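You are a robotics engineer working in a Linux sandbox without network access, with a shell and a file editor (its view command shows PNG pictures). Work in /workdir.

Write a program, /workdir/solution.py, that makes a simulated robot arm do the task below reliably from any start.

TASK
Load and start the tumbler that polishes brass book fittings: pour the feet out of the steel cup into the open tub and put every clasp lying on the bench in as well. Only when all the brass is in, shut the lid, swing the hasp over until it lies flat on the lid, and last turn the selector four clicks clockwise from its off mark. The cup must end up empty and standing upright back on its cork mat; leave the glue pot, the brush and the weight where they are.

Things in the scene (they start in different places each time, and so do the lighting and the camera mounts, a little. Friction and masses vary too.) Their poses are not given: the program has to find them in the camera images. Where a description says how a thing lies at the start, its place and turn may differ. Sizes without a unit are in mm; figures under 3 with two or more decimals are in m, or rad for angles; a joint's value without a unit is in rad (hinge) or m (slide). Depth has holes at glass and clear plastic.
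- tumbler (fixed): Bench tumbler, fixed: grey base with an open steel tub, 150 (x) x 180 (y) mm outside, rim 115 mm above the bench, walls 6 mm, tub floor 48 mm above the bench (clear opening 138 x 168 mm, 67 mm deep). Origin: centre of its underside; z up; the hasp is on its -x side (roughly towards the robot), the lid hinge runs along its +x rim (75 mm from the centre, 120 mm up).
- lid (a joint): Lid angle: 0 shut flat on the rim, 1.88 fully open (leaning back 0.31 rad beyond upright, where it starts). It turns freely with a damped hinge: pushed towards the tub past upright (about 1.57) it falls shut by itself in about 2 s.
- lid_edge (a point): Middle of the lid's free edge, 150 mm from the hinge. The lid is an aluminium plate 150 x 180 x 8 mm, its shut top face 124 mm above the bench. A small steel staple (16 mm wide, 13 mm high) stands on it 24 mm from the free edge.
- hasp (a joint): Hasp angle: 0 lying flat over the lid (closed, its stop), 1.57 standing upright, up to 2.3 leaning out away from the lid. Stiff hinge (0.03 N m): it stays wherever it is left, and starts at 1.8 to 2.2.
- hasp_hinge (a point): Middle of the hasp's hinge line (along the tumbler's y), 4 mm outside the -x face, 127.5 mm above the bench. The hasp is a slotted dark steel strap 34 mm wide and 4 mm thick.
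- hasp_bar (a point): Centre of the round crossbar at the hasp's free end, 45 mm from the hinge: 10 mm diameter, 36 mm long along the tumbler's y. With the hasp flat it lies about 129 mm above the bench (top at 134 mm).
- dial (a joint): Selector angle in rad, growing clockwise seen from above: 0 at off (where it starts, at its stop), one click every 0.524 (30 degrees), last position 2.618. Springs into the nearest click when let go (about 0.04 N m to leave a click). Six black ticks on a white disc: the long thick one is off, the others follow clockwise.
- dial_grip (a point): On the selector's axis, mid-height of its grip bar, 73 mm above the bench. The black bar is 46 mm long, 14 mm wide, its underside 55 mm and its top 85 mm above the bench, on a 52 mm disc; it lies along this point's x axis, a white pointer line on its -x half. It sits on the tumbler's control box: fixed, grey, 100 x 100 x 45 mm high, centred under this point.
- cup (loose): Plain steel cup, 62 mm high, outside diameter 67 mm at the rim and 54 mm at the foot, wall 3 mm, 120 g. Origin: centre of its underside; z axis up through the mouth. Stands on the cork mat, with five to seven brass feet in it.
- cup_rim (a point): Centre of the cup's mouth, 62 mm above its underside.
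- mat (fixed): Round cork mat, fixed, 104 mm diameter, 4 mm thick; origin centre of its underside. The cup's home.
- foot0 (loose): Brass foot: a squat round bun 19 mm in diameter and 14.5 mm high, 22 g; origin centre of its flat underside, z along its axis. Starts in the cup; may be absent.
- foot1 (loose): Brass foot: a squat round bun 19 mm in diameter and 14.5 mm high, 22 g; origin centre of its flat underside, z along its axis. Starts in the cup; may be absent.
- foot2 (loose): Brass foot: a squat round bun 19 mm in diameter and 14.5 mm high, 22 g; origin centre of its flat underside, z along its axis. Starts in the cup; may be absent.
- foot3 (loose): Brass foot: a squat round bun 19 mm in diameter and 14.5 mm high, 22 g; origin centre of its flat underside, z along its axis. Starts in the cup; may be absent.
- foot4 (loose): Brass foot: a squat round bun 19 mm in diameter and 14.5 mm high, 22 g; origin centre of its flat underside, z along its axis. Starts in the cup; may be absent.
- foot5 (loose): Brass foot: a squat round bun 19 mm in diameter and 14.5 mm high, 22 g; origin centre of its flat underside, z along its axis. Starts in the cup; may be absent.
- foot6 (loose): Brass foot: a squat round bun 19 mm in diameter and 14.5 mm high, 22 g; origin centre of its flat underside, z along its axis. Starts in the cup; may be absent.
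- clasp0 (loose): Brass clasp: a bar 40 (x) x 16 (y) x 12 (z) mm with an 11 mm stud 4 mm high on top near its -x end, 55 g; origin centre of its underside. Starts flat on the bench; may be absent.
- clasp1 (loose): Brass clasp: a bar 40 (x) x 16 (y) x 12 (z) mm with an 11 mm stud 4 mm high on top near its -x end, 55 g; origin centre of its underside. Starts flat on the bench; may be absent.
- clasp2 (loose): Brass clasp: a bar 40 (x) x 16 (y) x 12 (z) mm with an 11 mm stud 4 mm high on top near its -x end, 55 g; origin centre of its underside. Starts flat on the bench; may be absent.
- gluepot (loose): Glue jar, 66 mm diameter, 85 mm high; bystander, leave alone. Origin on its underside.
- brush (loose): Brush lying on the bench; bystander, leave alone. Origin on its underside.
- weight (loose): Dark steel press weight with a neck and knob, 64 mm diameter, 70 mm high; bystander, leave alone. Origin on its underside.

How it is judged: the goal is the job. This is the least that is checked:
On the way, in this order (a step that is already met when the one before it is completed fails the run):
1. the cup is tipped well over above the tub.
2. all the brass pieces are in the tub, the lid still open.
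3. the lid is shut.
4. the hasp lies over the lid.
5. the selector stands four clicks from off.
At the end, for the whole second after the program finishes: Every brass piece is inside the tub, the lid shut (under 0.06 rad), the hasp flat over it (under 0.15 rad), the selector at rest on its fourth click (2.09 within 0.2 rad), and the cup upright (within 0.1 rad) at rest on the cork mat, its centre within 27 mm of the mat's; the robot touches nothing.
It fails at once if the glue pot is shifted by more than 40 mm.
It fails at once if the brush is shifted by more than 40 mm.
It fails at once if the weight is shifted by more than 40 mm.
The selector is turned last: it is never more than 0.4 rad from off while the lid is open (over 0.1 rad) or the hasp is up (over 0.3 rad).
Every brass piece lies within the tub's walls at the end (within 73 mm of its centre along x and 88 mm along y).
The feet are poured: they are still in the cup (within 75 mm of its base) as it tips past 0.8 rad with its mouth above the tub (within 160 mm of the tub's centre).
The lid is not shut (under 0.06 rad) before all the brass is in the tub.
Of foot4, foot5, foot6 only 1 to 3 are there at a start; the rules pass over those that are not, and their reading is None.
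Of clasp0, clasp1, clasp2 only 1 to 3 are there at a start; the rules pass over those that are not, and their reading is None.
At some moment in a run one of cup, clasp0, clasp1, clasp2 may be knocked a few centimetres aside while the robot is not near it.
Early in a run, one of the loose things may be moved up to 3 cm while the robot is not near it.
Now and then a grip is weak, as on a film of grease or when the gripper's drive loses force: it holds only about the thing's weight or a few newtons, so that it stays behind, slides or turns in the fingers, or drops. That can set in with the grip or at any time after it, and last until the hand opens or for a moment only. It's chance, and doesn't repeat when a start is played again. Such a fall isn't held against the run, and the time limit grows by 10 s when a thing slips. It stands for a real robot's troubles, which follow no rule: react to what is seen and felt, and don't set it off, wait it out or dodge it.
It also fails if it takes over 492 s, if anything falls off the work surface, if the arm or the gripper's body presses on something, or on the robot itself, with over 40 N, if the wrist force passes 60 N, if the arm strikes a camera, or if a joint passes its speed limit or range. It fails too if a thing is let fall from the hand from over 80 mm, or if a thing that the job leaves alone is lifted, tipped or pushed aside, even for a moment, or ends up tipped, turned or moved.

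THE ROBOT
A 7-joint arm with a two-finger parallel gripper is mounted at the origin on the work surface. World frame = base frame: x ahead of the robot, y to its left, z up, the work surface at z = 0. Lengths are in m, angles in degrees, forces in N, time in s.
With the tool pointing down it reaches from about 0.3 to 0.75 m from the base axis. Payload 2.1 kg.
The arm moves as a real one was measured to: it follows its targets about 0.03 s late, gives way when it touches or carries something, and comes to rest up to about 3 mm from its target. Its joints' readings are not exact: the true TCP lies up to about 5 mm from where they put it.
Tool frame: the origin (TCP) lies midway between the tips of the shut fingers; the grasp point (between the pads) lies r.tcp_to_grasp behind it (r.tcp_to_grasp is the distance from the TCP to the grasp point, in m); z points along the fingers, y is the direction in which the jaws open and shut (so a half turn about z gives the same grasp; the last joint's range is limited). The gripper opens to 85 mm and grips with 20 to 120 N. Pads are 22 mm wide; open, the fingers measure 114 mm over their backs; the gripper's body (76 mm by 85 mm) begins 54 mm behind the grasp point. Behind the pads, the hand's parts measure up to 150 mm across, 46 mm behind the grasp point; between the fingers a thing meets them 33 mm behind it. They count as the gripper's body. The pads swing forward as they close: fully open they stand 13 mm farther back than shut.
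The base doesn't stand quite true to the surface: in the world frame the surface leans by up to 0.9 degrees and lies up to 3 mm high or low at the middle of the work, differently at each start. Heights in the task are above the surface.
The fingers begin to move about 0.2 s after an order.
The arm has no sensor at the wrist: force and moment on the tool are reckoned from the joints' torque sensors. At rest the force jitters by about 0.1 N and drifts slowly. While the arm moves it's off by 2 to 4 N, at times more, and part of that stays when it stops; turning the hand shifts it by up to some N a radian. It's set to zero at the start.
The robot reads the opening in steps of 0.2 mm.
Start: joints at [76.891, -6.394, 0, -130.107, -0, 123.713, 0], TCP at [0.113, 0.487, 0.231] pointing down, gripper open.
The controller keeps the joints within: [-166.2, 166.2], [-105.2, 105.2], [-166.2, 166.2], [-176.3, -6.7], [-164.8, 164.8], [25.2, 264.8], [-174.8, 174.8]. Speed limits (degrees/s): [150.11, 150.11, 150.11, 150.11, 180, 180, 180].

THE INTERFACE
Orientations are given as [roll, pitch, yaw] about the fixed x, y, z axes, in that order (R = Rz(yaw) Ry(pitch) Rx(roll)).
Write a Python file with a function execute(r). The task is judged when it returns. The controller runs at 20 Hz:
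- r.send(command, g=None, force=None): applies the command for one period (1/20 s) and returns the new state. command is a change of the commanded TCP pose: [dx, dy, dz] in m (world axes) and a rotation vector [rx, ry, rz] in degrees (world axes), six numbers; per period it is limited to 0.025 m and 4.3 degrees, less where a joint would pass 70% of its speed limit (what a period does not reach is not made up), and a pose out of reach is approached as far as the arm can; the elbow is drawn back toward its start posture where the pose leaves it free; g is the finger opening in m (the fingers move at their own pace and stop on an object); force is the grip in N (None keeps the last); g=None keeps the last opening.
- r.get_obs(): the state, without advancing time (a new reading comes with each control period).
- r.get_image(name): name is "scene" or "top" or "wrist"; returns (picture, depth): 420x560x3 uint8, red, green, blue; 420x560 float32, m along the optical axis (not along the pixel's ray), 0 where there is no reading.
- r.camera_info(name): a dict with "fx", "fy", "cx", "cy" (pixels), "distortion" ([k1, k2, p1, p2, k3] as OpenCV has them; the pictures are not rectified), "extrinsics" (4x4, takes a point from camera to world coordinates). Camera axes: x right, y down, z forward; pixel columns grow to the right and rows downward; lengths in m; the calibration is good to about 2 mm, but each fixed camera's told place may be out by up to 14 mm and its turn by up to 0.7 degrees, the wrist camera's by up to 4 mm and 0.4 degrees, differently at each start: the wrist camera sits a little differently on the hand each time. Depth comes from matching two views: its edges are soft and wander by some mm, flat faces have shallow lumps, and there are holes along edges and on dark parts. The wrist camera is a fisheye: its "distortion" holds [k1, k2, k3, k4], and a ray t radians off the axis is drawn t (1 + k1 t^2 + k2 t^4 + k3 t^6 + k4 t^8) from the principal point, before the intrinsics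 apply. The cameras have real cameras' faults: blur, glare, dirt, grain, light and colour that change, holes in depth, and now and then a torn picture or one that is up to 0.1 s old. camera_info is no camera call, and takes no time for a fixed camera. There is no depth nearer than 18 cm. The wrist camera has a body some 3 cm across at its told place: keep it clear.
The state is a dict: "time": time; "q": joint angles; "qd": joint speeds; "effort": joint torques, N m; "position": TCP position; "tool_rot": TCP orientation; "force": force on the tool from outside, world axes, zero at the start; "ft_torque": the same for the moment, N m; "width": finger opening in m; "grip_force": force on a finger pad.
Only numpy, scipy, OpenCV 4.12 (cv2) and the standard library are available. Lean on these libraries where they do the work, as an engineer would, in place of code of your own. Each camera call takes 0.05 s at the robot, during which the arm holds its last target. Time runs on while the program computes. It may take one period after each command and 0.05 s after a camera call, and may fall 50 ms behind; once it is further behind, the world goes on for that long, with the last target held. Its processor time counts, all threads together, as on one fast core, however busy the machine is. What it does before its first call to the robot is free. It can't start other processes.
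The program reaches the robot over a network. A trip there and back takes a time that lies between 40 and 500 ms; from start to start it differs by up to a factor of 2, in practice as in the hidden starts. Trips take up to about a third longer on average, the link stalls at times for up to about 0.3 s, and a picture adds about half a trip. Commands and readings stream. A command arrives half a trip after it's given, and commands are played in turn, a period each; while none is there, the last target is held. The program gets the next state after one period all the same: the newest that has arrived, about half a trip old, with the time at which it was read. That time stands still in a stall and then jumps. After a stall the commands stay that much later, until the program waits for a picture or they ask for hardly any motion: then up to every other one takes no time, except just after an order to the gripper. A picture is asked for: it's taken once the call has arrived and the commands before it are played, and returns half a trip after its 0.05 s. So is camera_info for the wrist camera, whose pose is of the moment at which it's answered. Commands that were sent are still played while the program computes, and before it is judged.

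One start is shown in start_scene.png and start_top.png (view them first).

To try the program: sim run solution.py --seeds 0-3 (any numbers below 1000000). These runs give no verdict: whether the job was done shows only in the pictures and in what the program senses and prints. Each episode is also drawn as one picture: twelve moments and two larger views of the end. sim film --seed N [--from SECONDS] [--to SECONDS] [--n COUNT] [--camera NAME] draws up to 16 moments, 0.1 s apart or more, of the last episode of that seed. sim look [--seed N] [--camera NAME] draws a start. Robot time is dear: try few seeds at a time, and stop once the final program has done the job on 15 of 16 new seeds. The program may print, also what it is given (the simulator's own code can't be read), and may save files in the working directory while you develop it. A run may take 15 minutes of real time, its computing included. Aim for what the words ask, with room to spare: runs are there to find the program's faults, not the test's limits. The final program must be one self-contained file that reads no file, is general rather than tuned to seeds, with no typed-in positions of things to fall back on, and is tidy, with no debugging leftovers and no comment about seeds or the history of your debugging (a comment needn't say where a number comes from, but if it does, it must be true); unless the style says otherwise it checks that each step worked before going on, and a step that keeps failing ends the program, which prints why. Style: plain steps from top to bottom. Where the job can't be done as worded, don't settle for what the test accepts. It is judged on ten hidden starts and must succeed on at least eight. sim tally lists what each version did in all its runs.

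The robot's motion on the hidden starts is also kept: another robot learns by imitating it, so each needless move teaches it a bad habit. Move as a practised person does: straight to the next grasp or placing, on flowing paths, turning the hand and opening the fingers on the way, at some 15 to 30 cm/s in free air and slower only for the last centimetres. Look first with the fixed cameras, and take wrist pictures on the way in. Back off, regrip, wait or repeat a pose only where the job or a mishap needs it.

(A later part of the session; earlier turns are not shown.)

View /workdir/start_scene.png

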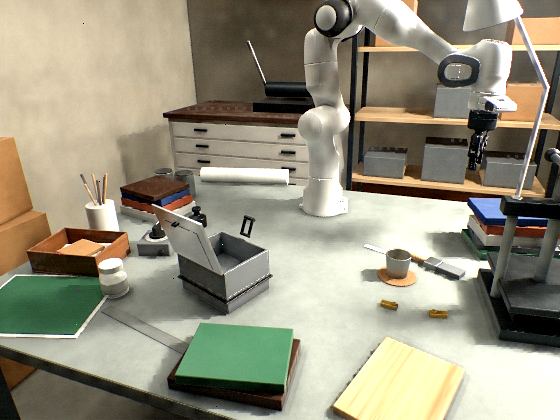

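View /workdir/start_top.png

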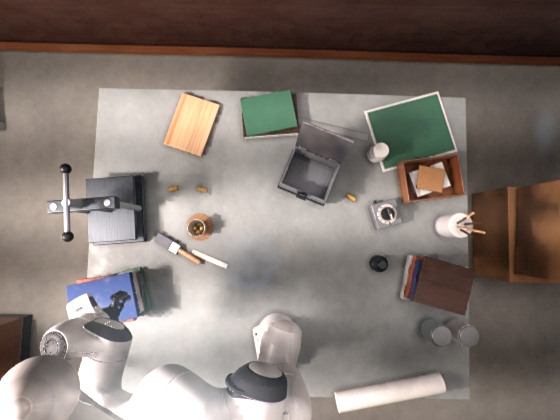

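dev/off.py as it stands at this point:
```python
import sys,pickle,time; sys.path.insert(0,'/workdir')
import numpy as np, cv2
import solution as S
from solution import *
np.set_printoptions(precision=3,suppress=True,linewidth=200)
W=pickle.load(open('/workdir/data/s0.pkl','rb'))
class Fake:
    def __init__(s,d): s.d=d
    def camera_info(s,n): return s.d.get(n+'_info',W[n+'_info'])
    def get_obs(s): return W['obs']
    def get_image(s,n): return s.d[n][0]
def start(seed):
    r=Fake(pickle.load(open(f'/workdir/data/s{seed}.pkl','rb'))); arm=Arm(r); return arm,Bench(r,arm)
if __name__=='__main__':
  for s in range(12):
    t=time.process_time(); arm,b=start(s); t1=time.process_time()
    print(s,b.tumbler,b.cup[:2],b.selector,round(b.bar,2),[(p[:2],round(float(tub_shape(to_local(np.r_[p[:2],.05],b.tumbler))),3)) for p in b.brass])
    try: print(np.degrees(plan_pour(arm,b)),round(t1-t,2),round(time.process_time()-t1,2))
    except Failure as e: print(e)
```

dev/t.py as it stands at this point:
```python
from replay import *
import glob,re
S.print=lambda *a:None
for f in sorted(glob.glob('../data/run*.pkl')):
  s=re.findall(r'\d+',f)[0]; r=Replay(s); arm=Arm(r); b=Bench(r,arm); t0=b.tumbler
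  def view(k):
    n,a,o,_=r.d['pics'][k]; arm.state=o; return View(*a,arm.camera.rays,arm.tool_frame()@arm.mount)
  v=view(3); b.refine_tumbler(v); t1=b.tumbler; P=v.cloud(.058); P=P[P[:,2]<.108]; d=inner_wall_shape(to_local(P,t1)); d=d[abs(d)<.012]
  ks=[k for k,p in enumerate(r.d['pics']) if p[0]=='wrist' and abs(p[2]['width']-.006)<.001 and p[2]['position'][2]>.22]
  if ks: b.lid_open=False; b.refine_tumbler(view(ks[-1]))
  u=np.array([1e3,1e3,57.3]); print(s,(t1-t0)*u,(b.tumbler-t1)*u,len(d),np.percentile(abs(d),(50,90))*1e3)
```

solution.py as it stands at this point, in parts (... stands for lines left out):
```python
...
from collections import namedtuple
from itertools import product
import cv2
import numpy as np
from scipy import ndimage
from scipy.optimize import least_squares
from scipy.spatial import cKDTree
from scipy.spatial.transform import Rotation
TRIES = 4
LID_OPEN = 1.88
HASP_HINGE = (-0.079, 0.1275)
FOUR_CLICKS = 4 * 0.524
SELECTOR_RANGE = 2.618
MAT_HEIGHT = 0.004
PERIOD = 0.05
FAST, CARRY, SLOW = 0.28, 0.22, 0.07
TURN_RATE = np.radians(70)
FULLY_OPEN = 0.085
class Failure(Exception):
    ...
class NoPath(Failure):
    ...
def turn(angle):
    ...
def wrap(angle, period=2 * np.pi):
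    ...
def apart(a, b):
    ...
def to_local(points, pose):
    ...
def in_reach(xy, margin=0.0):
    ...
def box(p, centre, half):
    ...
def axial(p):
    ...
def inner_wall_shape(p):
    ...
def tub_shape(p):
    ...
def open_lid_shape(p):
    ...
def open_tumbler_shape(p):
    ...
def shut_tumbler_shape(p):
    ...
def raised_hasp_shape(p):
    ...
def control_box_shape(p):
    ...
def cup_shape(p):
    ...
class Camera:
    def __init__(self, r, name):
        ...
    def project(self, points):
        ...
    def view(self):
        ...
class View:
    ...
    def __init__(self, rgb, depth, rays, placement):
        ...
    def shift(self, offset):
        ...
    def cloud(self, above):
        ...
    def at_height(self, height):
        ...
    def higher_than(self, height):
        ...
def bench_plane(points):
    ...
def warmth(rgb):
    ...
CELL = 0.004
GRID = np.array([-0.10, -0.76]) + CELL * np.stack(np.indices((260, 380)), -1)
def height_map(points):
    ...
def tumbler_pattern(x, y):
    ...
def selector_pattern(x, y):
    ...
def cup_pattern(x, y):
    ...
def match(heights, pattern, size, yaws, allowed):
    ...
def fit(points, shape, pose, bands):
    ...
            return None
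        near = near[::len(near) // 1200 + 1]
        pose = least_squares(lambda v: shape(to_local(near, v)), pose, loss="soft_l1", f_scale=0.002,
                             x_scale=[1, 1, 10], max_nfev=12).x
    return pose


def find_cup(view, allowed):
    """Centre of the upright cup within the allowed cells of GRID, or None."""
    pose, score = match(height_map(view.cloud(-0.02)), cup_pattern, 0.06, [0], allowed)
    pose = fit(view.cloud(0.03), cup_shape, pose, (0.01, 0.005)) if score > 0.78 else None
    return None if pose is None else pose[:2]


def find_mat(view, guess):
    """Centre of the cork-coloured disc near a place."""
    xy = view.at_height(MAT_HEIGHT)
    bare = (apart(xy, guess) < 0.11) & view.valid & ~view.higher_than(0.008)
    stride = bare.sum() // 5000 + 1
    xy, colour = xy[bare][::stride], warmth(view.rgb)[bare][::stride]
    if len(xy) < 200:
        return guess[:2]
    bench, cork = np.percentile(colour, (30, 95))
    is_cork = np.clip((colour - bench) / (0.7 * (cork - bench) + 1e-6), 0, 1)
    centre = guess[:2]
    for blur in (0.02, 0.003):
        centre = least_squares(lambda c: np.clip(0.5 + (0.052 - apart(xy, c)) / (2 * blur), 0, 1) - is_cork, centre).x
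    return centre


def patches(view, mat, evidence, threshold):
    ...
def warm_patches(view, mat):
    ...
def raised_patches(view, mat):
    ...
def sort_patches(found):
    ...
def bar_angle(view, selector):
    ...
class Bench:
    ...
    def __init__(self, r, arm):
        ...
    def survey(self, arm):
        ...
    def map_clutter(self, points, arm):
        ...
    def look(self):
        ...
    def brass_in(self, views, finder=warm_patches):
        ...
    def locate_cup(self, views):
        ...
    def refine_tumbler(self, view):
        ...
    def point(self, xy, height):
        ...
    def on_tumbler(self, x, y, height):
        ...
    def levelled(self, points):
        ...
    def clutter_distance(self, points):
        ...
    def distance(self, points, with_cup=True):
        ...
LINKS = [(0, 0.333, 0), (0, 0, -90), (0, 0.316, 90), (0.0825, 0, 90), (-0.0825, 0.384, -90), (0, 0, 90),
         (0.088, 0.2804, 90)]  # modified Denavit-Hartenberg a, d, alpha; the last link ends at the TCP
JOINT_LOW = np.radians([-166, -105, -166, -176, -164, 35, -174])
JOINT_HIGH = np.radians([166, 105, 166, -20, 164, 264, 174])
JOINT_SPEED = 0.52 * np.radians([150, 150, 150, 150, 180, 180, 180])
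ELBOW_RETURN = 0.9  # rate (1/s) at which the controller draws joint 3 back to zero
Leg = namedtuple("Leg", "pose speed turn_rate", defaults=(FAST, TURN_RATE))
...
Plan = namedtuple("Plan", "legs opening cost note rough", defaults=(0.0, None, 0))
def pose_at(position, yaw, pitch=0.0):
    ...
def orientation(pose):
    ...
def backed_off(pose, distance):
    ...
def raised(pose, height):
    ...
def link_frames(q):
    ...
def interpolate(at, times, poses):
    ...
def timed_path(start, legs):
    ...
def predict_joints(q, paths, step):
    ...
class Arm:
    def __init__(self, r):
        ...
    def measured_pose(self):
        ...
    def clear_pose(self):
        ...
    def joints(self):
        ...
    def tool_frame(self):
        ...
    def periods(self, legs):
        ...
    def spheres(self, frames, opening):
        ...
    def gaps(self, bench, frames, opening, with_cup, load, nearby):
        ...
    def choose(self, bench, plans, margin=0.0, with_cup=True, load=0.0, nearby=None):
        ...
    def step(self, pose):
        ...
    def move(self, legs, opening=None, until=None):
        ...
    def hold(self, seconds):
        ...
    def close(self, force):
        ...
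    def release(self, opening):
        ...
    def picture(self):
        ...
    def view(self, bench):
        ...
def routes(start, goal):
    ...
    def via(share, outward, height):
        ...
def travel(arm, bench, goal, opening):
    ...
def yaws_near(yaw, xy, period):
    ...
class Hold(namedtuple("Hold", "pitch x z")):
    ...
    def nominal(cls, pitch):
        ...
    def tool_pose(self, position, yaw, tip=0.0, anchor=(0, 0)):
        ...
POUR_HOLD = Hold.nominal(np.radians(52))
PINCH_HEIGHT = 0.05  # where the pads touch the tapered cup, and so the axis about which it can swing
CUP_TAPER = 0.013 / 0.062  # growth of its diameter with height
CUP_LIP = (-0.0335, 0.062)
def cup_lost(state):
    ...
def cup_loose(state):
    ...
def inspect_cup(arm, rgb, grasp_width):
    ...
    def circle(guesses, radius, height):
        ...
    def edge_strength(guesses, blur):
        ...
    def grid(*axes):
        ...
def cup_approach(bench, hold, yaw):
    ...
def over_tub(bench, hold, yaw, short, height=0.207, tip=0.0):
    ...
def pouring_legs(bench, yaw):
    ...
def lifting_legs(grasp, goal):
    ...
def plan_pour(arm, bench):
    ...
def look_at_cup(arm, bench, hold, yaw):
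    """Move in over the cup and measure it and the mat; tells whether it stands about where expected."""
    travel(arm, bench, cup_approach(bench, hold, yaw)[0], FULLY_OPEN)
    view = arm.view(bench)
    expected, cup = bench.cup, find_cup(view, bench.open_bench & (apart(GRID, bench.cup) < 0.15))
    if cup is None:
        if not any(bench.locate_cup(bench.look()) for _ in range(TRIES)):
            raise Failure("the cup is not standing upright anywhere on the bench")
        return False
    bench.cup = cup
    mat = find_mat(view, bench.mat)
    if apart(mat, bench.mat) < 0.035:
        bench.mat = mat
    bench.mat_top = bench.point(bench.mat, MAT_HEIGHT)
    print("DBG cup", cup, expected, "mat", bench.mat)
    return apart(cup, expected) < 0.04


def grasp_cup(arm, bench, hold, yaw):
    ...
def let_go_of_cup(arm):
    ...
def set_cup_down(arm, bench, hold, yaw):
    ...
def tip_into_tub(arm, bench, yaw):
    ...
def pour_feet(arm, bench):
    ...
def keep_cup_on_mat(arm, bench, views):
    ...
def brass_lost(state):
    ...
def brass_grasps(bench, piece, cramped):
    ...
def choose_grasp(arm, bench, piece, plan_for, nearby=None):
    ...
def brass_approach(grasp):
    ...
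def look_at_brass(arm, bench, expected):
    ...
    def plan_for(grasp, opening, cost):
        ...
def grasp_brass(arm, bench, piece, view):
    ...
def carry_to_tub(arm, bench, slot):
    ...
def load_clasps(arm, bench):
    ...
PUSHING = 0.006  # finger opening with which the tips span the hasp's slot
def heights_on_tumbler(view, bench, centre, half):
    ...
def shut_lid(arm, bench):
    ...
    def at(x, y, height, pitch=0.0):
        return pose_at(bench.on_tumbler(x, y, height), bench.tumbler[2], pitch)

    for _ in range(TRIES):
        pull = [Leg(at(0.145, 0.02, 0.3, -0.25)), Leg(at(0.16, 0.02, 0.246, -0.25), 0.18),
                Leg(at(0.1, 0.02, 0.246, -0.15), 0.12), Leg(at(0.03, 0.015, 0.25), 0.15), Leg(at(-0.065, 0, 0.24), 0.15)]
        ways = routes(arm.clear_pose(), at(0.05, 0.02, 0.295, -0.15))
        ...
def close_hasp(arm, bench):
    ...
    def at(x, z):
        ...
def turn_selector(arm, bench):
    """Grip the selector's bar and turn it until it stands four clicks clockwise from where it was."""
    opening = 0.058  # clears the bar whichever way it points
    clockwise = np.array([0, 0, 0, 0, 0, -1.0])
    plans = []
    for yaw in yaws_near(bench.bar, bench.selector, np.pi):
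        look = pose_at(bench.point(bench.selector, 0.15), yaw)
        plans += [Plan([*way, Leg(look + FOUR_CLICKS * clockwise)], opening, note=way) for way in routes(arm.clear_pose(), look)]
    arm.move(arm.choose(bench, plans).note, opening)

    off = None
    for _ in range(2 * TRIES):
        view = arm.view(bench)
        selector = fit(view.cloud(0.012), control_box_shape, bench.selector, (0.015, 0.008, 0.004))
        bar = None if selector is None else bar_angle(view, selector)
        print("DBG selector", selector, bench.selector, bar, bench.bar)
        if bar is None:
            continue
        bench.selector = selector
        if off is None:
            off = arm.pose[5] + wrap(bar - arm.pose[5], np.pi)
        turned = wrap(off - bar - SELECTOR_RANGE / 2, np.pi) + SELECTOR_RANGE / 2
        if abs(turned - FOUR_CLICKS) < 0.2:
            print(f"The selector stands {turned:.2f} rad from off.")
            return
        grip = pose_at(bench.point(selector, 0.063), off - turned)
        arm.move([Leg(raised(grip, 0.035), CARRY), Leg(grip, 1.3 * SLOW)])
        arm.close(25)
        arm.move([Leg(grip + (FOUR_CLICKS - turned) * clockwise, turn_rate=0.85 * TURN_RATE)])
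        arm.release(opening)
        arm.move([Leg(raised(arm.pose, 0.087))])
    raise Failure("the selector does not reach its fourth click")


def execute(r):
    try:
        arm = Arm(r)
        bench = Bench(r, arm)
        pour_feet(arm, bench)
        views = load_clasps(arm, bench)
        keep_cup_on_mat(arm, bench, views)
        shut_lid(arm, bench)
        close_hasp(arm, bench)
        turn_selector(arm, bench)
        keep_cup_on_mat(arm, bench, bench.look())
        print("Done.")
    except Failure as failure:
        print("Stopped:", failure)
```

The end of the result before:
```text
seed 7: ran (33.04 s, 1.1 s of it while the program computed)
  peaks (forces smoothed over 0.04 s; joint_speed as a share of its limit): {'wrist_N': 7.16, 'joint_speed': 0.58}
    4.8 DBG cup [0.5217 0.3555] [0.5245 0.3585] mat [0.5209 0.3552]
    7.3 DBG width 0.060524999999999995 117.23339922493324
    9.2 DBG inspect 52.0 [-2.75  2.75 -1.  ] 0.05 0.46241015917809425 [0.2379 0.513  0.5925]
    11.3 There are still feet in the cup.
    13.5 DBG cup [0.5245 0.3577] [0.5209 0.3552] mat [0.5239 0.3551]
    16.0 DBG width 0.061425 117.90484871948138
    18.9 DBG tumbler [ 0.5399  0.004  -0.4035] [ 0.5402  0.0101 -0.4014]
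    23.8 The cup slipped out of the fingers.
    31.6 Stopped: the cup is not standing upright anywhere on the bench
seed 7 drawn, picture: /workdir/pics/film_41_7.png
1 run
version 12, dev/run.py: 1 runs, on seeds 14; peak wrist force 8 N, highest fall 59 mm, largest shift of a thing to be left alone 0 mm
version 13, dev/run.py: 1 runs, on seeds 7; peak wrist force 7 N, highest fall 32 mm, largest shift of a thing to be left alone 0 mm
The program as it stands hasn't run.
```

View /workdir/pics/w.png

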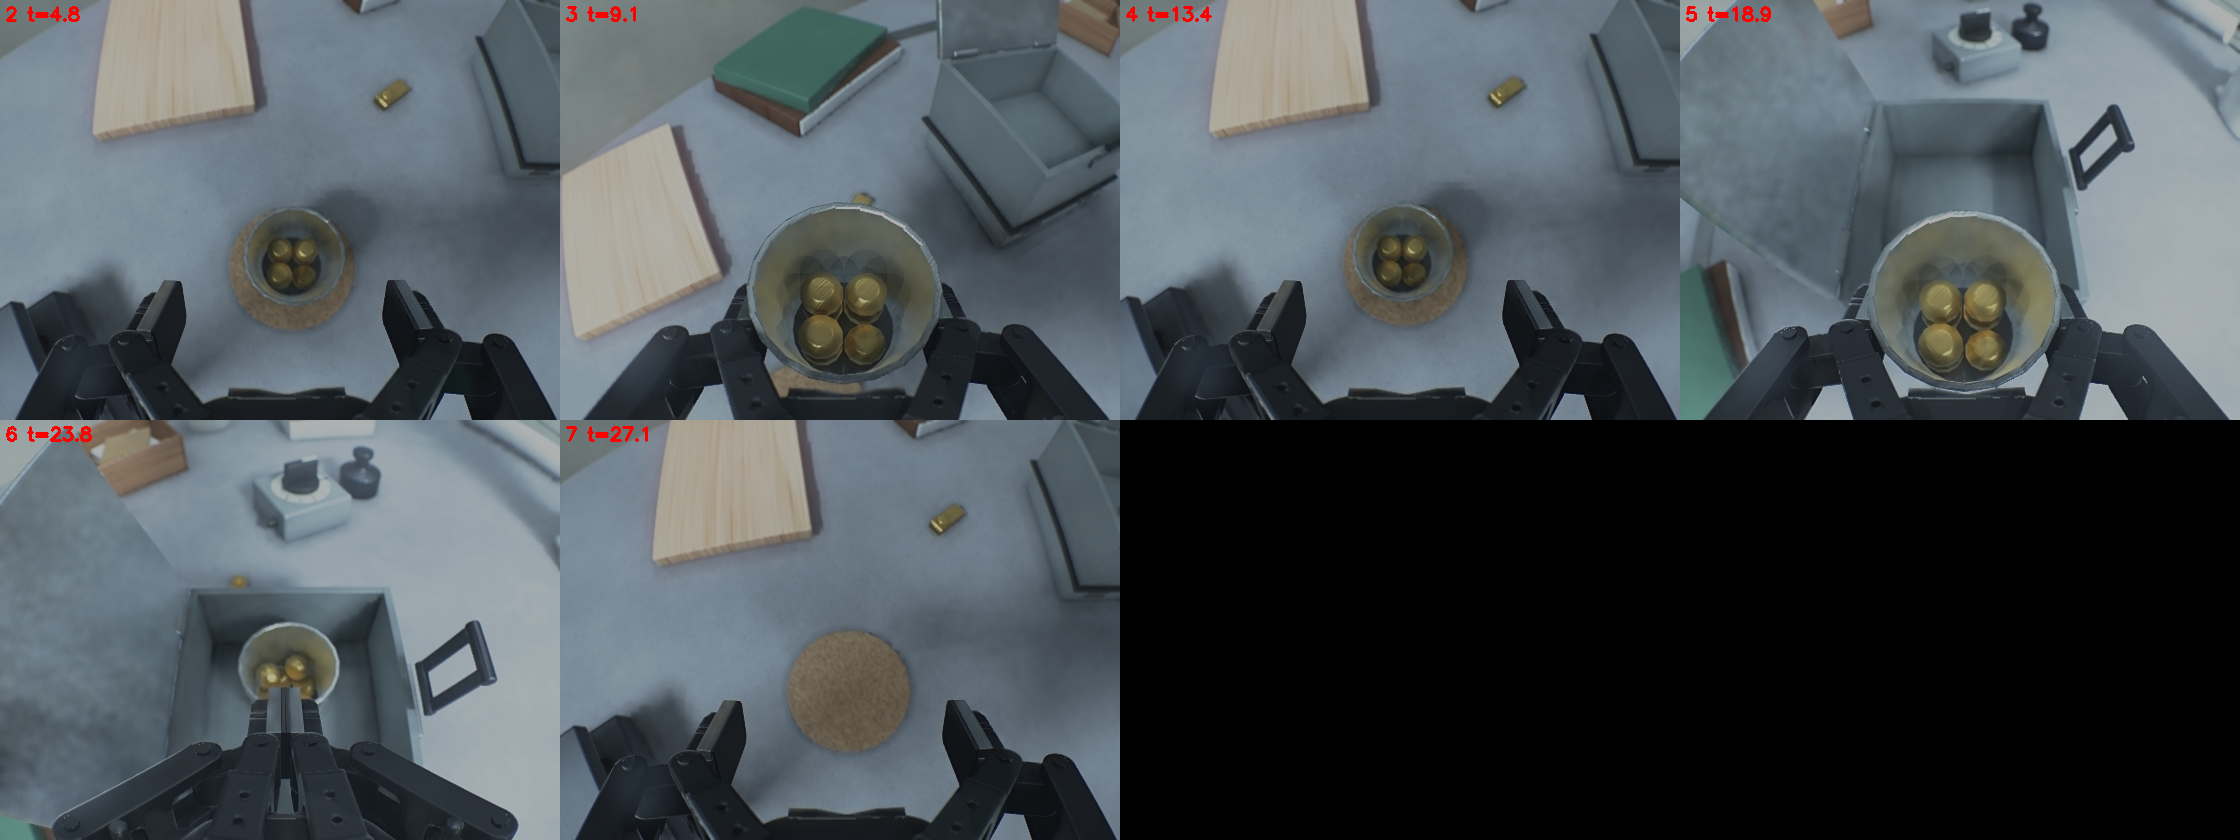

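```bash
cd /workdir; cp solution.py dev/solution_dbg.py; sed -i -e '/DBG/d' -e '/arm.dbg = /d' solution.py; python3 -m py_compile solution.py; awk 'length>120{print FILENAME": "FNR": "length}' solution.py; sed -n '/free = in_reach(GRID)/,/^def look_at_cup/p' solution.py
```

```text
solution.py: 362: 122
solution.py: 377: 122
solution.py: 424: 126
solution.py: 558: 121
solution.py: 682: 123
solution.py: 750: 121
solution.py: 1053: 121
solution.py: 1098: 129
        free = in_reach(GRID) & (apart(GRID, self.tumbler) > 0.11)
        self.selector, score = match(height_map(top.cloud(-0.02)), selector_pattern, 0.1,
                                     np.radians(range(-45, 45, 15)), free)
        self.bar = bar_angle(top, self.selector)
        self.cup = find_cup(top, free)
        if score < 0.8 or self.bar is None or self.cup is None:
            return False
        self.mat = find_mat(top, self.cup)
        self.mat_top = self.point(self.mat, MAT_HEIGHT)
        self.mat_from_tumbler = self.mat - self.tumbler[:2]
        self.map_clutter(np.vstack([view.cloud(0.028) for view in views]), arm)
        _, larger = sort_patches(patch for view in views for patch in warm_patches(view, self.mat))
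        self.wood = larger[apart(larger, self.mat) > 0.08]  # such as the brush's handle, of which a part looks like brass
        self.brass = self.brass_in(views)
        return True

    def map_clutter(self, points, arm):
        """Distance field of everything but the robot, the tumbler and the cup."""
        points = points[(points[:, 2] < 0.4) & (abs(points[:, :2] - (0.4, 0)) < (0.5, 0.75)).all(1)]
        local = to_local(points, self.tumbler)
        other = box(local, (0.01, 0, 0), (0.085, 0.09, 1)) > np.where(local[:, 2] > 0.1, 0.06, 0.018)
        other &= (apart(points, self.cup) > 0.055) & (np.hypot(*points[:, :2].T) > 0.2)
        for centre, radius in zip(*arm.spheres(link_frames(arm.joints()), FULLY_OPEN)):
            other &= np.linalg.norm(points - centre, axis=1) > radius + 0.035
        heights = cv2.medianBlur(height_map(points[other]), 3)
        heights = np.where(ndimage.binary_opening(heights > 0, np.ones((4, 4))), heights, -1)[::2, ::2]
        self.clutter = ndimage.distance_transform_edt(2 * CELL * np.arange(50) > heights[..., None], 2 * CELL)
        self.open_bench = ndimage.zoom(heights < 0, 2, order=0) & in_reach(GRID, 0.03) & (apart(GRID, self.tumbler) > 0.1)
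        self.clutter_origin = GRID[0, 0] - self.tumbler[:2]

    def look(self):
        views = [camera.view() for camera in self.cameras]
        for view, landmark in zip(views, self.landmarks):
            view.shift(self.tumbler[:2] - landmark)
        return views

    def brass_in(self, views, finder=warm_patches):
        """The brass on the open bench, each piece once."""
        candidates, larger = sort_patches(patch for view in views for patch in finder(view, self.mat))
        pieces = []
        for piece in candidates:
            spot = self.point(piece, 0.01)[None]
            if in_reach(piece, 0.03) and apart(np.vstack([larger, self.wood]), piece).min() > 0.015 \
                    and self.distance(spot)[0] > 0 and self.clutter_distance(spot)[0] > 0.012 \
                    and all(apart(piece, known) > 0.025 for known in pieces):
                pieces.append(piece)
        return pieces

    def locate_cup(self, views):
        """Update the cup's place, measured from the mat as the top camera sees them both; tells if it is seen."""
        cup = find_cup(views[0], self.open_bench)
        if cup is not None:
            self.cup = self.mat + cup - (self.tumbler[:2] + self.mat_from_tumbler)
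        return cup is not None

    def refine_tumbler(self, view):
        """Adopt the wrist camera's measurement of the tumbler, for it and for what was located against it."""
        points = view.cloud(0.058)
        if self.lid_open:
            tumbler = fit(points[points[:, 2] < 0.108], inner_wall_shape, self.tumbler, (0.025, 0.01, 0.004))
        else:
            tumbler = fit(points, shut_tumbler_shape, self.tumbler, (0.006, 0.004))
        if tumbler is not None and apart(tumbler, self.tumbler) < 0.035:
            offset = np.r_[tumbler[:2] - self.tumbler[:2], 0]
            self.tumbler, self.selector = tumbler, self.selector + offset
            self.brass = [piece + offset for piece in self.brass]

    def point(self, xy, height):
        return np.r_[xy[:2], self.plane @ np.r_[xy[:2], 1] + height]

    def on_tumbler(self, x, y, height):
        return self.point(self.tumbler[:2] + turn(self.tumbler[2]) @ (x, y), height)

    def levelled(self, points):
        return np.concatenate([points[..., :2], points[..., 2:] - points[..., :2] @ self.plane[:2, None] - self.plane[2]], -1)

    def clutter_distance(self, points):
        cells = (self.levelled(points) - np.r_[self.clutter_origin + self.tumbler[:2], 0]) / (2 * CELL)
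        return ndimage.map_coordinates(self.clutter, np.moveaxis(cells, -1, 0), order=1, cval=1) - CELL / 2

    def distance(self, points, with_cup=True):
        """Distance from points in the world to the nearest thing standing on the bench."""
        p = self.levelled(points)
        local = to_local(p, self.tumbler)
        distances = [self.clutter_distance(points),
                     open_tumbler_shape(local) if self.lid_open else shut_tumbler_shape(local)]
        if self.hasp_raised:
            distances.append(raised_hasp_shape(local))
        if with_cup:
            distances.append(box(axial(p - (*self.cup, 0)), (0, 0.033), (0.034, 0.033)))
        return np.min(distances, axis=0)


# ---------------------------------------------------------------- motion

LINKS = [(0, 0.333, 0), (0, 0, -90), (0, 0.316, 90), (0.0825, 0, 90), (-0.0825, 0.384, -90), (0, 0, 90),
         (0.088, 0.2804, 90)]  # modified Denavit-Hartenberg a, d, alpha; the last link ends at the TCP
JOINT_LOW = np.radians([-166, -105, -166, -176, -164, 35, -174])
JOINT_HIGH = np.radians([166, 105, 166, -20, 164, 264, 174])
JOINT_SPEED = 0.52 * np.radians([150, 150, 150, 150, 180, 180, 180])
ELBOW_RETURN = 0.9  # rate (1/s) at which the controller draws joint 3 back to zero

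Leg = namedtuple("Leg", "pose speed turn_rate", defaults=(FAST, TURN_RATE))
# The first `rough` legs of a plan only stand for a route that is chosen later; they are not checked for clearance.
Plan = namedtuple("Plan", "legs opening cost note rough", defaults=(0.0, None, 0))


def pose_at(position, yaw, pitch=0.0):
    return np.r_[position, 0, pitch, yaw]


def orientation(pose):
    return Rotation.from_euler("xyz", pose[..., 3:] + (np.pi, 0, 0))


def backed_off(pose, distance):
    return np.r_[pose[:3] - distance * orientation(pose).apply([0, 0, 1]), pose[3:]]


def raised(pose, height):
    return pose + (0, 0, height, 0, 0, 0)


def link_frames(q):
    frames, frame = [], np.eye(4)
    for (a, d, alpha), angle in zip(LINKS, np.moveaxis(q, -1, 0)):
        c, s, ca, sa = np.cos(angle), np.sin(angle), np.cos(np.radians(alpha)), np.sin(np.radians(alpha))
        link = np.zeros(angle.shape + (4, 4))
        link[..., :3, 0] = np.stack([c, s * ca, s * sa], -1)
        link[..., :3, 1] = np.stack([-s, c * ca, c * sa], -1)
        link[..., 2:] = [(0, a), (-sa, -d * sa), (ca, d * ca), (0, 1)]
        frame = frame @ link
        frames.append(frame)
    return np.stack(frames, -3)


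def interpolate(at, times, poses):
    return np.stack([np.interp(at, times, column) for column in poses.T], -1)


def timed_path(start, legs):
    """One pose per period along the legs, with the corners, the start and the stop rounded off."""
    poses = np.array([start] + [leg.pose for leg in legs])
    durations = [max(np.linalg.norm(step[:3]) / leg.speed, np.linalg.norm(step[3:]) / leg.turn_rate, 1e-3)
                 for leg, step in zip(legs, np.diff(poses, axis=0))]
    times = np.r_[0, np.cumsum(durations)]
    path = interpolate(np.arange(-4, times[-1] / PERIOD + 5) * PERIOD, times, poses)
    window = np.hanning(11)
    return ndimage.convolve1d(path, window / window.sum(), axis=0, mode="nearest")


def predict_joints(q, paths, step):
    """Joint angles that the controller takes along each path, whose poses are `step` seconds apart."""
    count, length = paths.shape[:2]
    goals = orientation(paths.reshape(-1, 6)).as_matrix().reshape(count, length, 3, 3)
    q = np.tile(q, (count, 1))
    joints = []
    for k in range(length):
        for pull in (ELBOW_RETURN * step, 0):
            frames = link_frames(q)
            axes, tool = frames[:, :, :3, 2], frames[:, -1, :3]
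            jacobian = np.concatenate([np.cross(axes, tool[:, None, :, 3] - frames[:, :, :3, 3]), axes], -1)
            error = np.c_[paths[:, k, :3] - tool[:, :, 3], np.cross(tool[:, :, :3], goals[:, k], axis=1).sum(2) / 2]
            drift = -pull * q * np.eye(7)[2]
            error -= np.einsum("nji,nj->ni", jacobian, drift)
            weights = np.linalg.solve(jacobian.transpose(0, 2, 1) @ jacobian + 1e-4 * np.eye(6), error[..., None])
            q = q + np.clip(drift + (jacobian @ weights)[..., 0], -0.5, 0.5)
        joints.append(q)
    return np.stack(joints, 1)


class Arm:
    def __init__(self, r):
        self.r = r
        self.camera = Camera(r, "wrist")
        self.state = r.get_obs()
        self.pose = self.measured_pose()
        self.mount = np.linalg.inv(self.tool_frame()) @ self.camera.placement
        self.opening, self.force = FULLY_OPEN, 40
        self.exit = []  # legs that lead out of the present place; the next move begins with them

    def measured_pose(self):
        return np.r_[self.state["position"], wrap(np.radians(self.state["tool_rot"]) - (np.pi, 0, 0))]

    def clear_pose(self):
        return self.exit[-1].pose if self.exit else self.pose

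    def joints(self):
        return np.radians(self.state["q"])

    def tool_frame(self):
        frame = np.eye(4)
        frame[:3, :3] = Rotation.from_euler("xyz", self.state["tool_rot"], degrees=True).as_matrix()
        frame[:3, 3] = self.state["position"]
        return frame

    def periods(self, legs):
        """How long it takes until the end of the exit and of these legs."""
        return len(timed_path(self.pose, self.exit + legs)) - 5 if self.exit + legs else 0

    def spheres(self, frames, opening):
        """Centres and radii of spheres around the hand, the camera and the forearm; the four pad spheres first."""
        half, tip = opening / 2, -0.013 * (opening / FULLY_OPEN) ** 2
        finger = [(half + 0.005, tip - 0.010, 0.011), (half + 0.006, tip - 0.028, 0.012),
                  (half + 0.016, tip - 0.048, 0.015), (0.045 + 0.3 * half, -0.074, 0.018), (0.04, -0.1, 0.022),
                  (0.008 + 0.6 * half, -0.07, 0.02)]
        hand = np.array([(0, side * y, z, radius) for y, z, radius in finger for side in (-1, 1)] + [
            (0, 0, -0.11, 0.043), (0, 0, -0.15, 0.043), (0, 0, -0.19, 0.048), (0, 0, -0.235, 0.05),
            (0, 0, -0.285, 0.056), (0.045, 0.045, -0.205, 0.03), (*self.mount[:3, 3], 0.026), (-0.06, 0, -0.165, 0.026)])
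        tool, wrist, elbow = frames[..., 6, :3, :], frames[..., 4, :3, :], frames[..., 3, :3, 3]
        forearm = np.array([(0, 0, 0, 0.058), (0, 0.07, 0, 0.056), (0, 0.08, -0.1, 0.05), (0, 0.02, -0.22, 0.07)])
        centres = [part[:, :3] @ frame[..., :3].swapaxes(-1, -2) + frame[..., None, :, 3]
                   for part, frame in ((hand, tool), (forearm, wrist))]
        return np.concatenate(centres + [elbow[..., None, :]], -2), np.r_[hand[:, 3], forearm[:, 3], 0.09]

    def gaps(self, bench, frames, opening, with_cup, load, nearby):
        """The least clearance at each of a series of arm postures."""
        centres, radii = self.spheres(frames, opening)
        to_base = box(axial(centres), (0, 0), (0.1, 0.42))
        gaps = np.minimum(bench.distance(centres, with_cup), to_base) - radii
        gaps[:, 6:] = np.minimum(gaps, centres[..., 2] - radii - 0.01)[:, 6:]
        if nearby is not None:
            gaps = np.minimum(gaps, nearby.query(bench.levelled(centres), distance_upper_bound=0.1)[0] - radii)
        if load:
            gaps = np.c_[gaps, bench.distance(frames[:, 6, :3, 3], with_cup) - load]
        return gaps.min(1)

    def choose(self, bench, plans, margin=0.0, with_cup=True, load=0.0, nearby=None):
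        """The quickest plan that keeps well clear of things and of the joints' limits.

        `load` is the radius of a thing carried at the TCP, `nearby` a tree of further points to avoid.
        """
        stride = 3
        paths = [timed_path(self.pose, self.exit + plan.legs)[::-stride][::-1] for plan in plans]
        lengths = np.array([len(path) for path in paths])
        paths = np.array([np.pad(path, ((0, lengths.max() - len(path)), (0, 0)), "edge") for path in paths])
        joints = predict_joints(self.joints(), paths, stride * PERIOD)
        frames = link_frames(joints)
        miss = np.linalg.norm(frames[:, :, 6, :3, 3] - paths[..., :3], axis=-1).max(1)
        slack = np.minimum(joints - JOINT_LOW, JOINT_HIGH - joints).min((1, 2))
        haste = np.maximum(abs(np.diff(joints, axis=1) / JOINT_SPEED).max((1, 2)) / (stride * PERIOD), 1)
        costs = lengths * stride * PERIOD * haste + [plan.cost for plan in plans] + 10 * np.maximum(0.3 - slack, 0)

        best, best_cost = None, np.inf
        for i in np.argsort(costs):
            plan = plans[i]
            if costs[i] >= best_cost or miss[i] > 0.004 or slack[i] < 0.04:
                continue
            first = min(self.periods(plan.legs[:plan.rough]) // stride, lengths[i] - 1)
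            gaps = self.gaps(bench, frames[i, first:lengths[i]], plan.opening, with_cup, load, nearby)
            needed = margin if plan.rough else min(margin, gaps[0] - 0.003)
            cost = costs[i] + 2500 * np.sum(np.maximum(0.027 - gaps, 0) ** 2)
            if gaps.min() > needed and cost < best_cost:
                best, best_cost = plan, cost
        if best is None:
            raise NoPath("there is no clear path")
        return best

    def step(self, pose):
        rotation = (orientation(pose) * orientation(self.pose).inv()).as_rotvec(degrees=True)
        self.state = self.r.send(np.r_[pose[:3] - self.pose[:3], rotation], self.opening, self.force)
        self.pose = pose

    def move(self, legs, opening=None, until=None):
        """Follow the legs in one sweep, setting the fingers on the way and easing off where a joint would race.

        Returns None, or the state for which `until` was true and the arm braked.
        """
        clear, legs, self.exit = self.periods([]), self.exit + legs, []
        path = timed_path(self.pose, legs)
        joints = predict_joints(self.joints(), path[None, ::2], 2 * PERIOD)[0]
        haste = np.maximum(abs(np.gradient(joints, 2 * PERIOD, axis=0) / JOINT_SPEED).max(1), 1)
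        clock = np.cumsum(ndimage.uniform_filter1d(ndimage.maximum_filter1d(haste.repeat(2), 9), 7)[:len(path)])
        for tick in range(1, int(np.ceil(clock[-1])) + 1):
            if opening is not None and tick >= clock[clear] - 1:
                self.opening = opening
            self.step(interpolate(tick, clock, path))
            if until and until(self.state):
                state = self.state
                for pose in interpolate(tick + np.cumsum([0.8, 0.6, 0.4, 0.2]), clock, path):
                    self.step(pose)
                return state
        return None

    def hold(self, seconds):
        for _ in range(round(seconds / PERIOD)):
            self.step(self.pose)

    def close(self, force):
        """Close the fingers until they stop; returns the width at which they do."""
        self.opening, self.force = 0.0, force
        before, widths = self.state["width"], {}
        for _ in range(60):
            self.step(self.pose)
            widths[self.state["time"]] = self.state["width"]
            recent = list(widths.values())[-3:]
            if len(recent) == 3 and np.ptp(recent) < 0.0005 and recent[-1] < before - 0.003:
                break
        return self.state["width"]

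    def release(self, opening):
        self.opening = opening
        self.hold(0.45)

    def picture(self):
        self.hold(0.1)
        rgb, depth = self.r.get_image("wrist")
        self.state = self.r.get_obs()
        miss = wrap(self.measured_pose() - self.pose)
        if np.linalg.norm(miss[:3]) > 0.005 or np.linalg.norm(miss[3:]) > 0.03:
            self.pose = self.pose + miss  # the controller has cut a command short
        return rgb, depth

    def view(self, bench):
        view = View(*self.picture(), self.camera.rays, self.tool_frame() @ self.mount)
        bench.plane = view.plane
        return view


def routes(start, goal):
    """Ways from one pose to another: straight, in an arc, round a side or over the top."""
    def via(share, outward, height):
        pose = start + share * (goal - start)
        pose[:2] *= max(np.linalg.norm(pose[:2]) + outward, 0.33) / np.linalg.norm(pose[:2])
        pose[2] = max(pose[2], height)
        return pose

    level = (start[2] + goal[2]) / 2
    ways = [[], [via(0.5, 0, level + 0.05)]]
    ways += [[via(0.5, outward, level + 0.03)] for outward in (-0.1, 0.1)]
    ways += [[via(0.3, outward, 0.21), via(0.7, outward, 0.21)] for outward in (-0.08, -0.16, -0.24)]
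    ways += [[via(0.15, 0, height), via(0.85, 0, height)] for height in (0.22, 0.32)]
    ways += [[via(0, outward, height), via(1, outward, height)] for outward, height in ((-0.1, 0.2), (0, 0.25), (0, 0.32))]
    return [[Leg(pose) for pose in way + [goal]] for way in ways]


def travel(arm, bench, goal, opening):
    """Go to a pose by the best route."""
    arm.move(arm.choose(bench, [Plan(way, opening) for way in routes(arm.clear_pose(), goal)]).legs, opening)


def yaws_near(yaw, xy, period):
    """The equivalents of a yaw that the last joint can reach at a place."""
    outward = np.arctan2(xy[1], xy[0])
    options = outward + wrap(yaw - outward, period) + period * np.arange(-2, 3)
    return options[abs(options - outward) < 2.9]


# ---------------------------------------------------------------- the cup

class Hold(namedtuple("Hold", "pitch x z")):
    """How the hand holds the cup: the tool's pitch and the TCP's place in the cup's frame."""

    @classmethod
    def nominal(cls, pitch):
        return cls(pitch, -0.024 * np.sin(pitch), 0.037 - 0.024 * np.cos(pitch))

    def tool_pose(self, position, yaw, tip=0.0, anchor=(0, 0)):
        """Tool pose that puts the cup's point `anchor` (x, z) at a position, tipped away from the hand."""
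        x, z = turn(tip) @ (self.x - anchor[0], self.z - anchor[1])
        return pose_at(position + (x * np.cos(yaw), x * np.sin(yaw), z), yaw, self.pitch - tip)


POUR_HOLD = Hold.nominal(np.radians(52))
PINCH_HEIGHT = 0.05  # where the pads touch the tapered cup, and so the axis about which it can swing
CUP_TAPER = 0.013 / 0.062  # growth of its diameter with height
CUP_LIP = (-0.0335, 0.062)


def cup_lost(state):
    return state["width"] < 0.045


def cup_loose(state):
    return state["grip_force"] < 40


def inspect_cup(arm, rgb, grasp_width):
    """From a wrist picture of the held cup: the hold that fits its outline, and whether there is brass in it."""
    to_camera = np.linalg.inv(arm.mount)
    pinch_x, pinch_z = turn(POUR_HOLD.pitch) @ (-POUR_HOLD.x, PINCH_HEIGHT - POUR_HOLD.z)
    pinch_height = PINCH_HEIGHT + np.clip((arm.state["width"] - grasp_width) / CUP_TAPER, -0.02, 0.012)
    around = np.linspace(0, 2 * np.pi, 36, endpoint=False)

    def circle(guesses, radius, height):
        """Pixels of a circle on the cup for each guess: a pitch, and a shift that absorbs the camera's error."""
        pitch, dx, dy, dz = guesses.T[..., None]
        x, y, z = radius * np.cos(around), radius * np.sin(around), height - pinch_height
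        c, s = np.cos(pitch), np.sin(pitch)
        in_tool = np.stack([c * x - s * z + pinch_x + dx, dy - y, -(s * x + c * z + pinch_z + dz)], -1)
        return arm.camera.project(in_tool @ to_camera[:3, :3].T + to_camera[:3, 3]).astype(np.float32)

    def edge_strength(guesses, blur):
        grey = cv2.GaussianBlur(np.log(rgb.mean(2, dtype=np.float32) + 20), (0, 0), blur)
        gradient = np.dstack(np.gradient(grey)[::-1]) * blur
        total = -np.sum((guesses[:, 1:] / 0.012) ** 2, axis=1)
        for radius, height, weight in ((0.0325, 0.062, 1), (0.0297, 0.062, 1), (0.0242, 0.003, 0.6)):
            pixels = circle(guesses, radius, height)
            along = np.roll(pixels, 1, 1) - np.roll(pixels, -1, 1)
            g = cv2.remap(gradient, pixels, None, cv2.INTER_LINEAR)
            across = abs(g[..., 0] * along[..., 1] - g[..., 1] * along[..., 0]) / (np.linalg.norm(along, axis=-1) + 1e-6)
            total += weight * np.tanh(across / 0.06).mean(1)
        return total

    def grid(*axes):
        return np.stack(np.meshgrid(*axes), -1).reshape(-1, 4)

    shifts = np.linspace(-0.006, 0.006, 7)
    guesses = grid(np.radians(range(-76, 90, 8)), shifts, shifts[1:-1], shifts[::2])
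    for blur, step, keep in ((2.5, 1, 25), (1.5, 0.5, 8), (1.2, 0.25, 4)):
        best = guesses[np.argsort(edge_strength(guesses, blur))[-keep:]]
        guesses = (best[:, None] + step * grid(*[(-d, 0, d) for d in (0.07, 0.001, 0.001, 0.002)])).reshape(-1, 4)
    best = guesses[edge_strength(guesses, 1.2).argmax()]
    hold = Hold(best[0], *((0, pinch_height) - turn(-best[0]) @ (pinch_x, pinch_z)))

    mouth = cv2.fillPoly(np.zeros(rgb.shape[:2], np.uint8), [np.int32(circle(best[None], 0.029, 0.062)[0])], 1) > 0
    colour = warmth(rgb)
    brass = np.mean(colour[mouth] - np.median(colour) > 0.25)
    return hold, brass > 0.015


def cup_approach(bench, hold, yaw):
    """The pose from which to look at the cup, and the legs from there to the grasp."""
    grasp = hold.tool_pose(bench.point(bench.cup, MAT_HEIGHT), yaw)
    near = backed_off(grasp, 0.055)
    look = raised(near, 0.08)
    look[4] = min(hold.pitch, np.radians(35))
    return look, [Leg(near, CARRY), Leg(grasp, SLOW)]


def over_tub(bench, hold, yaw, short, height=0.207, tip=0.0):
    """Pose with the cup's lip at a height and `short` of the tub's middle; by default upright and clear of the rim."""
    lip = bench.on_tumbler(0, 0, height) + (short * np.cos(yaw), short * np.sin(yaw), 0)
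    return hold.tool_pose(lip, yaw, tip, CUP_LIP)


def pouring_legs(bench, yaw):
    """Tip the cup while its lip dips into the middle of the tub, so that the feet have a short fall."""
    course = [(0.02, 0.183, 30, 1), (-0.006, 0.135, 55, 0.9), (-0.01, 0.102, 76, 0.7), (-0.008, 0.099, 108, 0.6),
              (-0.004, 0.11, 126, 0.6)]
    return [Leg(over_tub(bench, POUR_HOLD, yaw, short, height, np.radians(tip)), CARRY, rate * TURN_RATE)
            for short, height, tip, rate in course]


def lifting_legs(grasp, goal):
    """Lift the cup clear of what stands about and carry it upright to the goal."""
    up = raised(grasp, 0.02)
    clear = 0.8 * up + 0.2 * goal
    clear[2] = max(goal[2] - 0.01, up[2])
    return [Leg(up, 1.5 * SLOW), Leg(clear, CARRY), Leg(goal, CARRY)]


def plan_pour(arm, bench):
    """Yaws for grasping and for pouring (along the tub) that suit the whole movement."""
    plans = []
    outward = np.arctan2(bench.cup[1], bench.cup[0])
    for side in (-1, 1):
        for skew in (-0.3, 0, 0.3):
            pour_yaw = bench.tumbler[2] + side * np.pi / 2 + skew
            start, pour = over_tub(bench, POUR_HOLD, pour_yaw, 0.075), pouring_legs(bench, pour_yaw)
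            for yaw in outward + side * np.radians(range(60, 166, 15)):
                look, approach = cup_approach(bench, POUR_HOLD, yaw)
                way = routes(arm.clear_pose(), look)[1]
                legs = way + approach + lifting_legs(approach[-1].pose, start) + pour
                plans.append(Plan(legs, 0.066, 3 * abs(skew), (yaw, pour_yaw), rough=len(way)))
    return arm.choose(bench, plans, with_cup=False).note


def look_at_cup(arm, bench, hold, yaw):
```

```bash
cd /workdir; python3 - <<'E'
s=open('solution.py').read()
def rep(a,b):
    global s
    assert s.count(a)==1,(s.count(a),a); s=s.replace(a,b)
def between(a,b,new):
    global s
    i=s.index(a); j=s.index(b,i) if b else len(s); s=s[:i]+new+s[j:]
between("def find_cup","def find_mat",'''def find_cup(views, allowed):
    """Centre of the upright cup within the allowed cells of GRID, or None; further views fill in for the first."""
    for count in range(1, len(views) + 1):
        points = np.vstack([view.cloud(-0.02) for view in views[:count]])
        pose, score = match(height_map(points), cup_pattern, 0.06, [0], allowed)
        pose = fit(points[points[:, 2] > 0.03], cup_shape, pose, (0.01, 0.005)) if score > 0.78 else None
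        if pose is not None:
            return pose[:2]
    return None


''')
rep("find_cup(top, free)","find_cup(views, free)")
rep("find_cup(views[0], self.open_bench)","find_cup(views, self.open_bench)")
rep("find_cup(view, bench.open_bench","find_cup([view], bench.open_bench")
rep("if score < 0.8 or self.bar","if score < 0.76 or self.bar")
rep('''        _, larger = sort_patches(patch for view in views for patch in warm_patches(view, self.mat))
        self.wood = larger[apart(larger, self.mat) > 0.08]  # such as the brush's handle, of which a part looks like brass
''','''
        # A half-hidden brush handle looks like brass, so remember where the larger warm-coloured things are.
        _, larger = sort_patches(patch for view in views for patch in warm_patches(view, self.mat))
        self.wood = larger[apart(larger, self.mat) > 0.08]
''')
rep('''        self.open_bench = ndimage.zoom(heights < 0, 2, order=0) & in_reach(GRID, 0.03) & (apart(GRID, self.tumbler) > 0.1)
        self.clutter_origin = GRID[0, 0] - self.tumbler[:2]
''','''        self.clutter_origin = GRID[0, 0] - self.tumbler[:2]
        uncluttered = ndimage.zoom(heights < 0, 2, order=0)
        self.open_bench = uncluttered & in_reach(GRID, 0.03) & (apart(GRID, self.tumbler) > 0.1)
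''')
rep('''        return np.concatenate([points[..., :2], points[..., 2:] - points[..., :2] @ self.plane[:2, None] - self.plane[2]], -1)
''','''        heights = points[..., 2] - points[..., :2] @ self.plane[:2] - self.plane[2]
        return np.concatenate([points[..., :2], heights[..., None]], -1)
''')
rep("the four pad spheres first.","the six at the fingertips first.")
rep('''(0, 0, -0.235, 0.05),
            (0, 0, -0.285, 0.056), (0.045, 0.045, -0.205, 0.03), (*self.mount[:3, 3], 0.026), (-0.06, 0, -0.165, 0.026)])''','''(0, 0, -0.235, 0.05),
            (0, 0, -0.285, 0.056), (0.045, 0.045, -0.205, 0.03),
            (*self.mount[:3, 3], 0.026), (-0.06, 0, -0.165, 0.026)])''')
rep('''    ways += [[via(0, outward, height), via(1, outward, height)] for outward, height in ((-0.1, 0.2), (0, 0.25), (0, 0.32))]''','''    ways += [[via(0, outward, height), via(1, outward, height)]
             for outward, height in ((-0.1, 0.2), (0, 0.25), (0, 0.32))]''')
rep('''            across = abs(g[..., 0] * along[..., 1] - g[..., 1] * along[..., 0]) / (np.linalg.norm(along, axis=-1) + 1e-6)
''','''            along /= np.linalg.norm(along, axis=-1, keepdims=True) + 1e-6
            across = abs(g[..., 0] * along[..., 1] - g[..., 1] * along[..., 0])
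''')
rep('''Leg(at(0.03, 0.015, 0.25), 0.15), Leg(at(-0.065''','''Leg(at(0.03, 0.015, 0.25), 0.15),
                Leg(at(-0.065''')
rep('''        plans += [Plan([*way, Leg(look + FOUR_CLICKS * clockwise)], opening, note=way) for way in routes(arm.clear_pose(), look)]''','''        room_to_turn = Leg(look + FOUR_CLICKS * clockwise)
        plans += [Plan([*way, room_to_turn], opening, note=way) for way in routes(arm.clear_pose(), look)]''')
between("    def picture(self):","        miss = wrap(",'''    def picture(self):
        """A wrist picture together with a reading of the arm at rest."""
        for _ in range(TRIES):
            self.hold(0.1)
            rgb, depth = self.r.get_image("wrist")
            self.state = self.r.get_obs()
            if abs(np.asarray(self.state["qd"])).max() < 4:
                break
''')
rep('''def cup_loose(state):
    return''','''def cup_loose(state):
    """The force on the pads has faded to a fraction of what was ordered."""
    return''')
rep('''    bench.cup = cup
    mat =''','''    bench.cup = cup
    mat =''')
rep('''        print("Done.")
''','''        print("The tumbler is loaded and started.")
''')
open('solution.py','w').write(s)
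import pickle,glob,numpy as np
q=[abs(o['qd']).max() for f in glob.glob('data/run*.pkl') for n,a,o,_ in pickle.load(open(f,'rb'))['pics'] if n=='wrist']; print(len(q),np.percentile(q,(50,90,99,100)))
E
awk 'length>120{print FNR}' solution.py; cd dev; export OMP_NUM_THREADS=1 OPENBLAS_NUM_THREADS=1; cat > t.py <<'E'
from off import *
for s in range(12):
  arm,b=start(s); V=b.look(); m=apart(V[0].at_height(.04),b.cup)<.04
  V[0].valid=V[0].valid&~(m&(np.indices(m.shape)[1]<np.indices(m.shape)[1][m].mean()))
  c=find_cup(V,b.open_bench); print(s,find_cup(V[:1],b.open_bench) is not None,None if c is None else (c-b.cup)*1e3,len(b.brass),np.degrees(plan_pour(arm,b)))
E
python3 t.py; cd ..; sim run solution.py --seeds 100-107 | grep -v -e printed -e drawn; sim tally | tail -2
```

```text
163 [0.21826416 0.96024859 2.38971444 3.7440777 ]
0 False [-9.841 -3.326] 3 [109.5   78.94]
1 False None 1 [140.955  47.769]
2 False [-7.643  2.453] 1 [151.822  77.545]
3 False [-0.386 -2.114] 3 [98.638 77.559]
4 False None 1 [-103.553  -97.247]
5 False None 1 [-88.54  -93.144]
6 False None 2 [-124.861 -101.041]
7 False [-2.388 -4.054] 2 [154.304  66.739]
8 False None 3 [-150.898  -58.237]
9 False None 1 [-156.033  -81.068]
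10 False None 3 [-152.262  -70.484]
11 False [-1.429 -3.386] 3 [118.549  68.821]
seed 100: ran (52.79 s, 1.09 s of it while the program computed)
  peaks (forces smoothed over 0.04 s; joint_speed as a share of its limit): {'wrist_N': 11.92, 'joint_speed': 0.51}
    The feet are poured.
    A piece of brass is in the tub.
    The cup stands 5 mm from the middle of the mat.
    The lid is shut.
    The hasp lies flat.
    The selector stands 2.09 rad from off.
    The cup stands 4 mm from the middle of the mat.
    The tumbler is loaded and started.
seed 101: ran (87.38 s, 1.51 s of it while the program computed)
  peaks (forces smoothed over 0.04 s; joint_speed as a share of its limit): {'wrist_N': 12.55, 'joint_speed': 0.54}
    The feet are poured.
    A piece of brass slipped out of the fingers.
    A piece of brass is in the tub.
    A piece of brass is in the tub.
    A piece of brass is in the tub.
    The cup is not in the middle of the mat.
    The cup stands 4 mm from the middle of the mat.
    The lid is shut.
    The hasp lies flat.
    The selector stands 2.09 rad from off.
    The cup stands 4 mm from the middle of the mat.
    The tumbler is loaded and started.
seed 102: ran (50.56 s, 1.4 s of it while the program computed)
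  peaks (forces smoothed over 0.04 s; joint_speed as a share of its limit): {'wrist_N': 17.12, 'joint_speed': 0.54}
    The feet are poured.
    A piece of brass is in the tub.
    The cup stands 2 mm from the middle of the mat.
    The lid is shut.
    The hasp lies flat.
    The selector stands 2.08 rad from off.
    The cup stands 3 mm from the middle of the mat.
    The tumbler is loaded and started.
seed 103: ran (65.37 s, 1.32 s of it while the program computed)
  peaks (forces smoothed over 0.04 s; joint_speed as a share of its limit): {'wrist_N': 15.97, 'joint_speed': 0.53}
    The feet are poured.
    A piece of brass is in the tub.
    A piece of brass is in the tub.
    The cup stands 5 mm from the middle of the mat.
    The lid is shut.
    The hasp lies flat.
    The selector stands 2.10 rad from off.
    The cup stands 7 mm from the middle of the mat.
    The tumbler is loaded and started.
seed 104: ran (74.28 s, 1.44 s of it while the program computed)
  peaks (forces smoothed over 0.04 s; joint_speed as a share of its limit): {'wrist_N': 9.53, 'joint_speed': 0.56}
    The feet are poured.
    A piece of brass is in the tub.
    A piece of brass is in the tub.
    The cup is not in the middle of the mat.
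    The cup stands 5 mm from the middle of the mat.
    The lid is shut.
    The hasp lies flat.
    The selector stands 2.08 rad from off.
    The cup stands 3 mm from the middle of the mat.
    The tumbler is loaded and started.
seed 105: ran (60.54 s, 1.32 s of it while the program computed)
  peaks (forces smoothed over 0.04 s; joint_speed as a share of its limit): {'wrist_N': 8.86, 'joint_speed': 0.53}
    The feet are poured.
    A piece of brass is in the tub.
    A piece of brass is in the tub.
    The cup stands 5 mm from the middle of the mat.
    The lid is shut.
    The hasp lies flat.
    The selector stands 2.09 rad from off.
    The cup stands 5 mm from the middle of the mat.
    The tumbler is loaded and started.
seed 106: ran (73.55 s, 1.36 s of it while the program computed)
  peaks (forces smoothed over 0.04 s; joint_speed as a share of its limit): {'wrist_N': 14.38, 'joint_speed': 0.51}
    The feet are poured.
    A piece of brass is in the tub.
    A piece of brass is in the tub.
    The cup stands 3 mm from the middle of the mat.
    The lid is shut.
    The hasp lies flat.
    The selector stands 2.09 rad from off.
    The cup is not in the middle of the mat.
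    The cup stands 3 mm from the middle of the mat.
    The tumbler is loaded and started.
seed 107: ran (52.38 s, 1.23 s of it while the program computed)
  peaks (forces smoothed over 0.04 s; joint_speed as a share of its limit): {'wrist_N': 9.66, 'joint_speed': 0.54}
    The feet are poured.
    A piece of brass is in the tub.
    The cup stands 6 mm from the middle of the mat.
    The lid is shut.
    The hasp lies flat.
    The selector stands 2.09 rad from off.
    The cup stands 7 mm from the middle of the mat.
    The tumbler is loaded and started.
8 run
version 13, dev/run.py: 1 runs, on seeds 7; peak wrist force 7 N, highest fall 32 mm, largest shift of a thing to be left alone 0 mm
version 14, solution.py as it stands: 8 runs, on seeds 100-107; peak wrist force 17 N, highest fall 45 mm, largest shift of a thing to be left alone 0 mm
```

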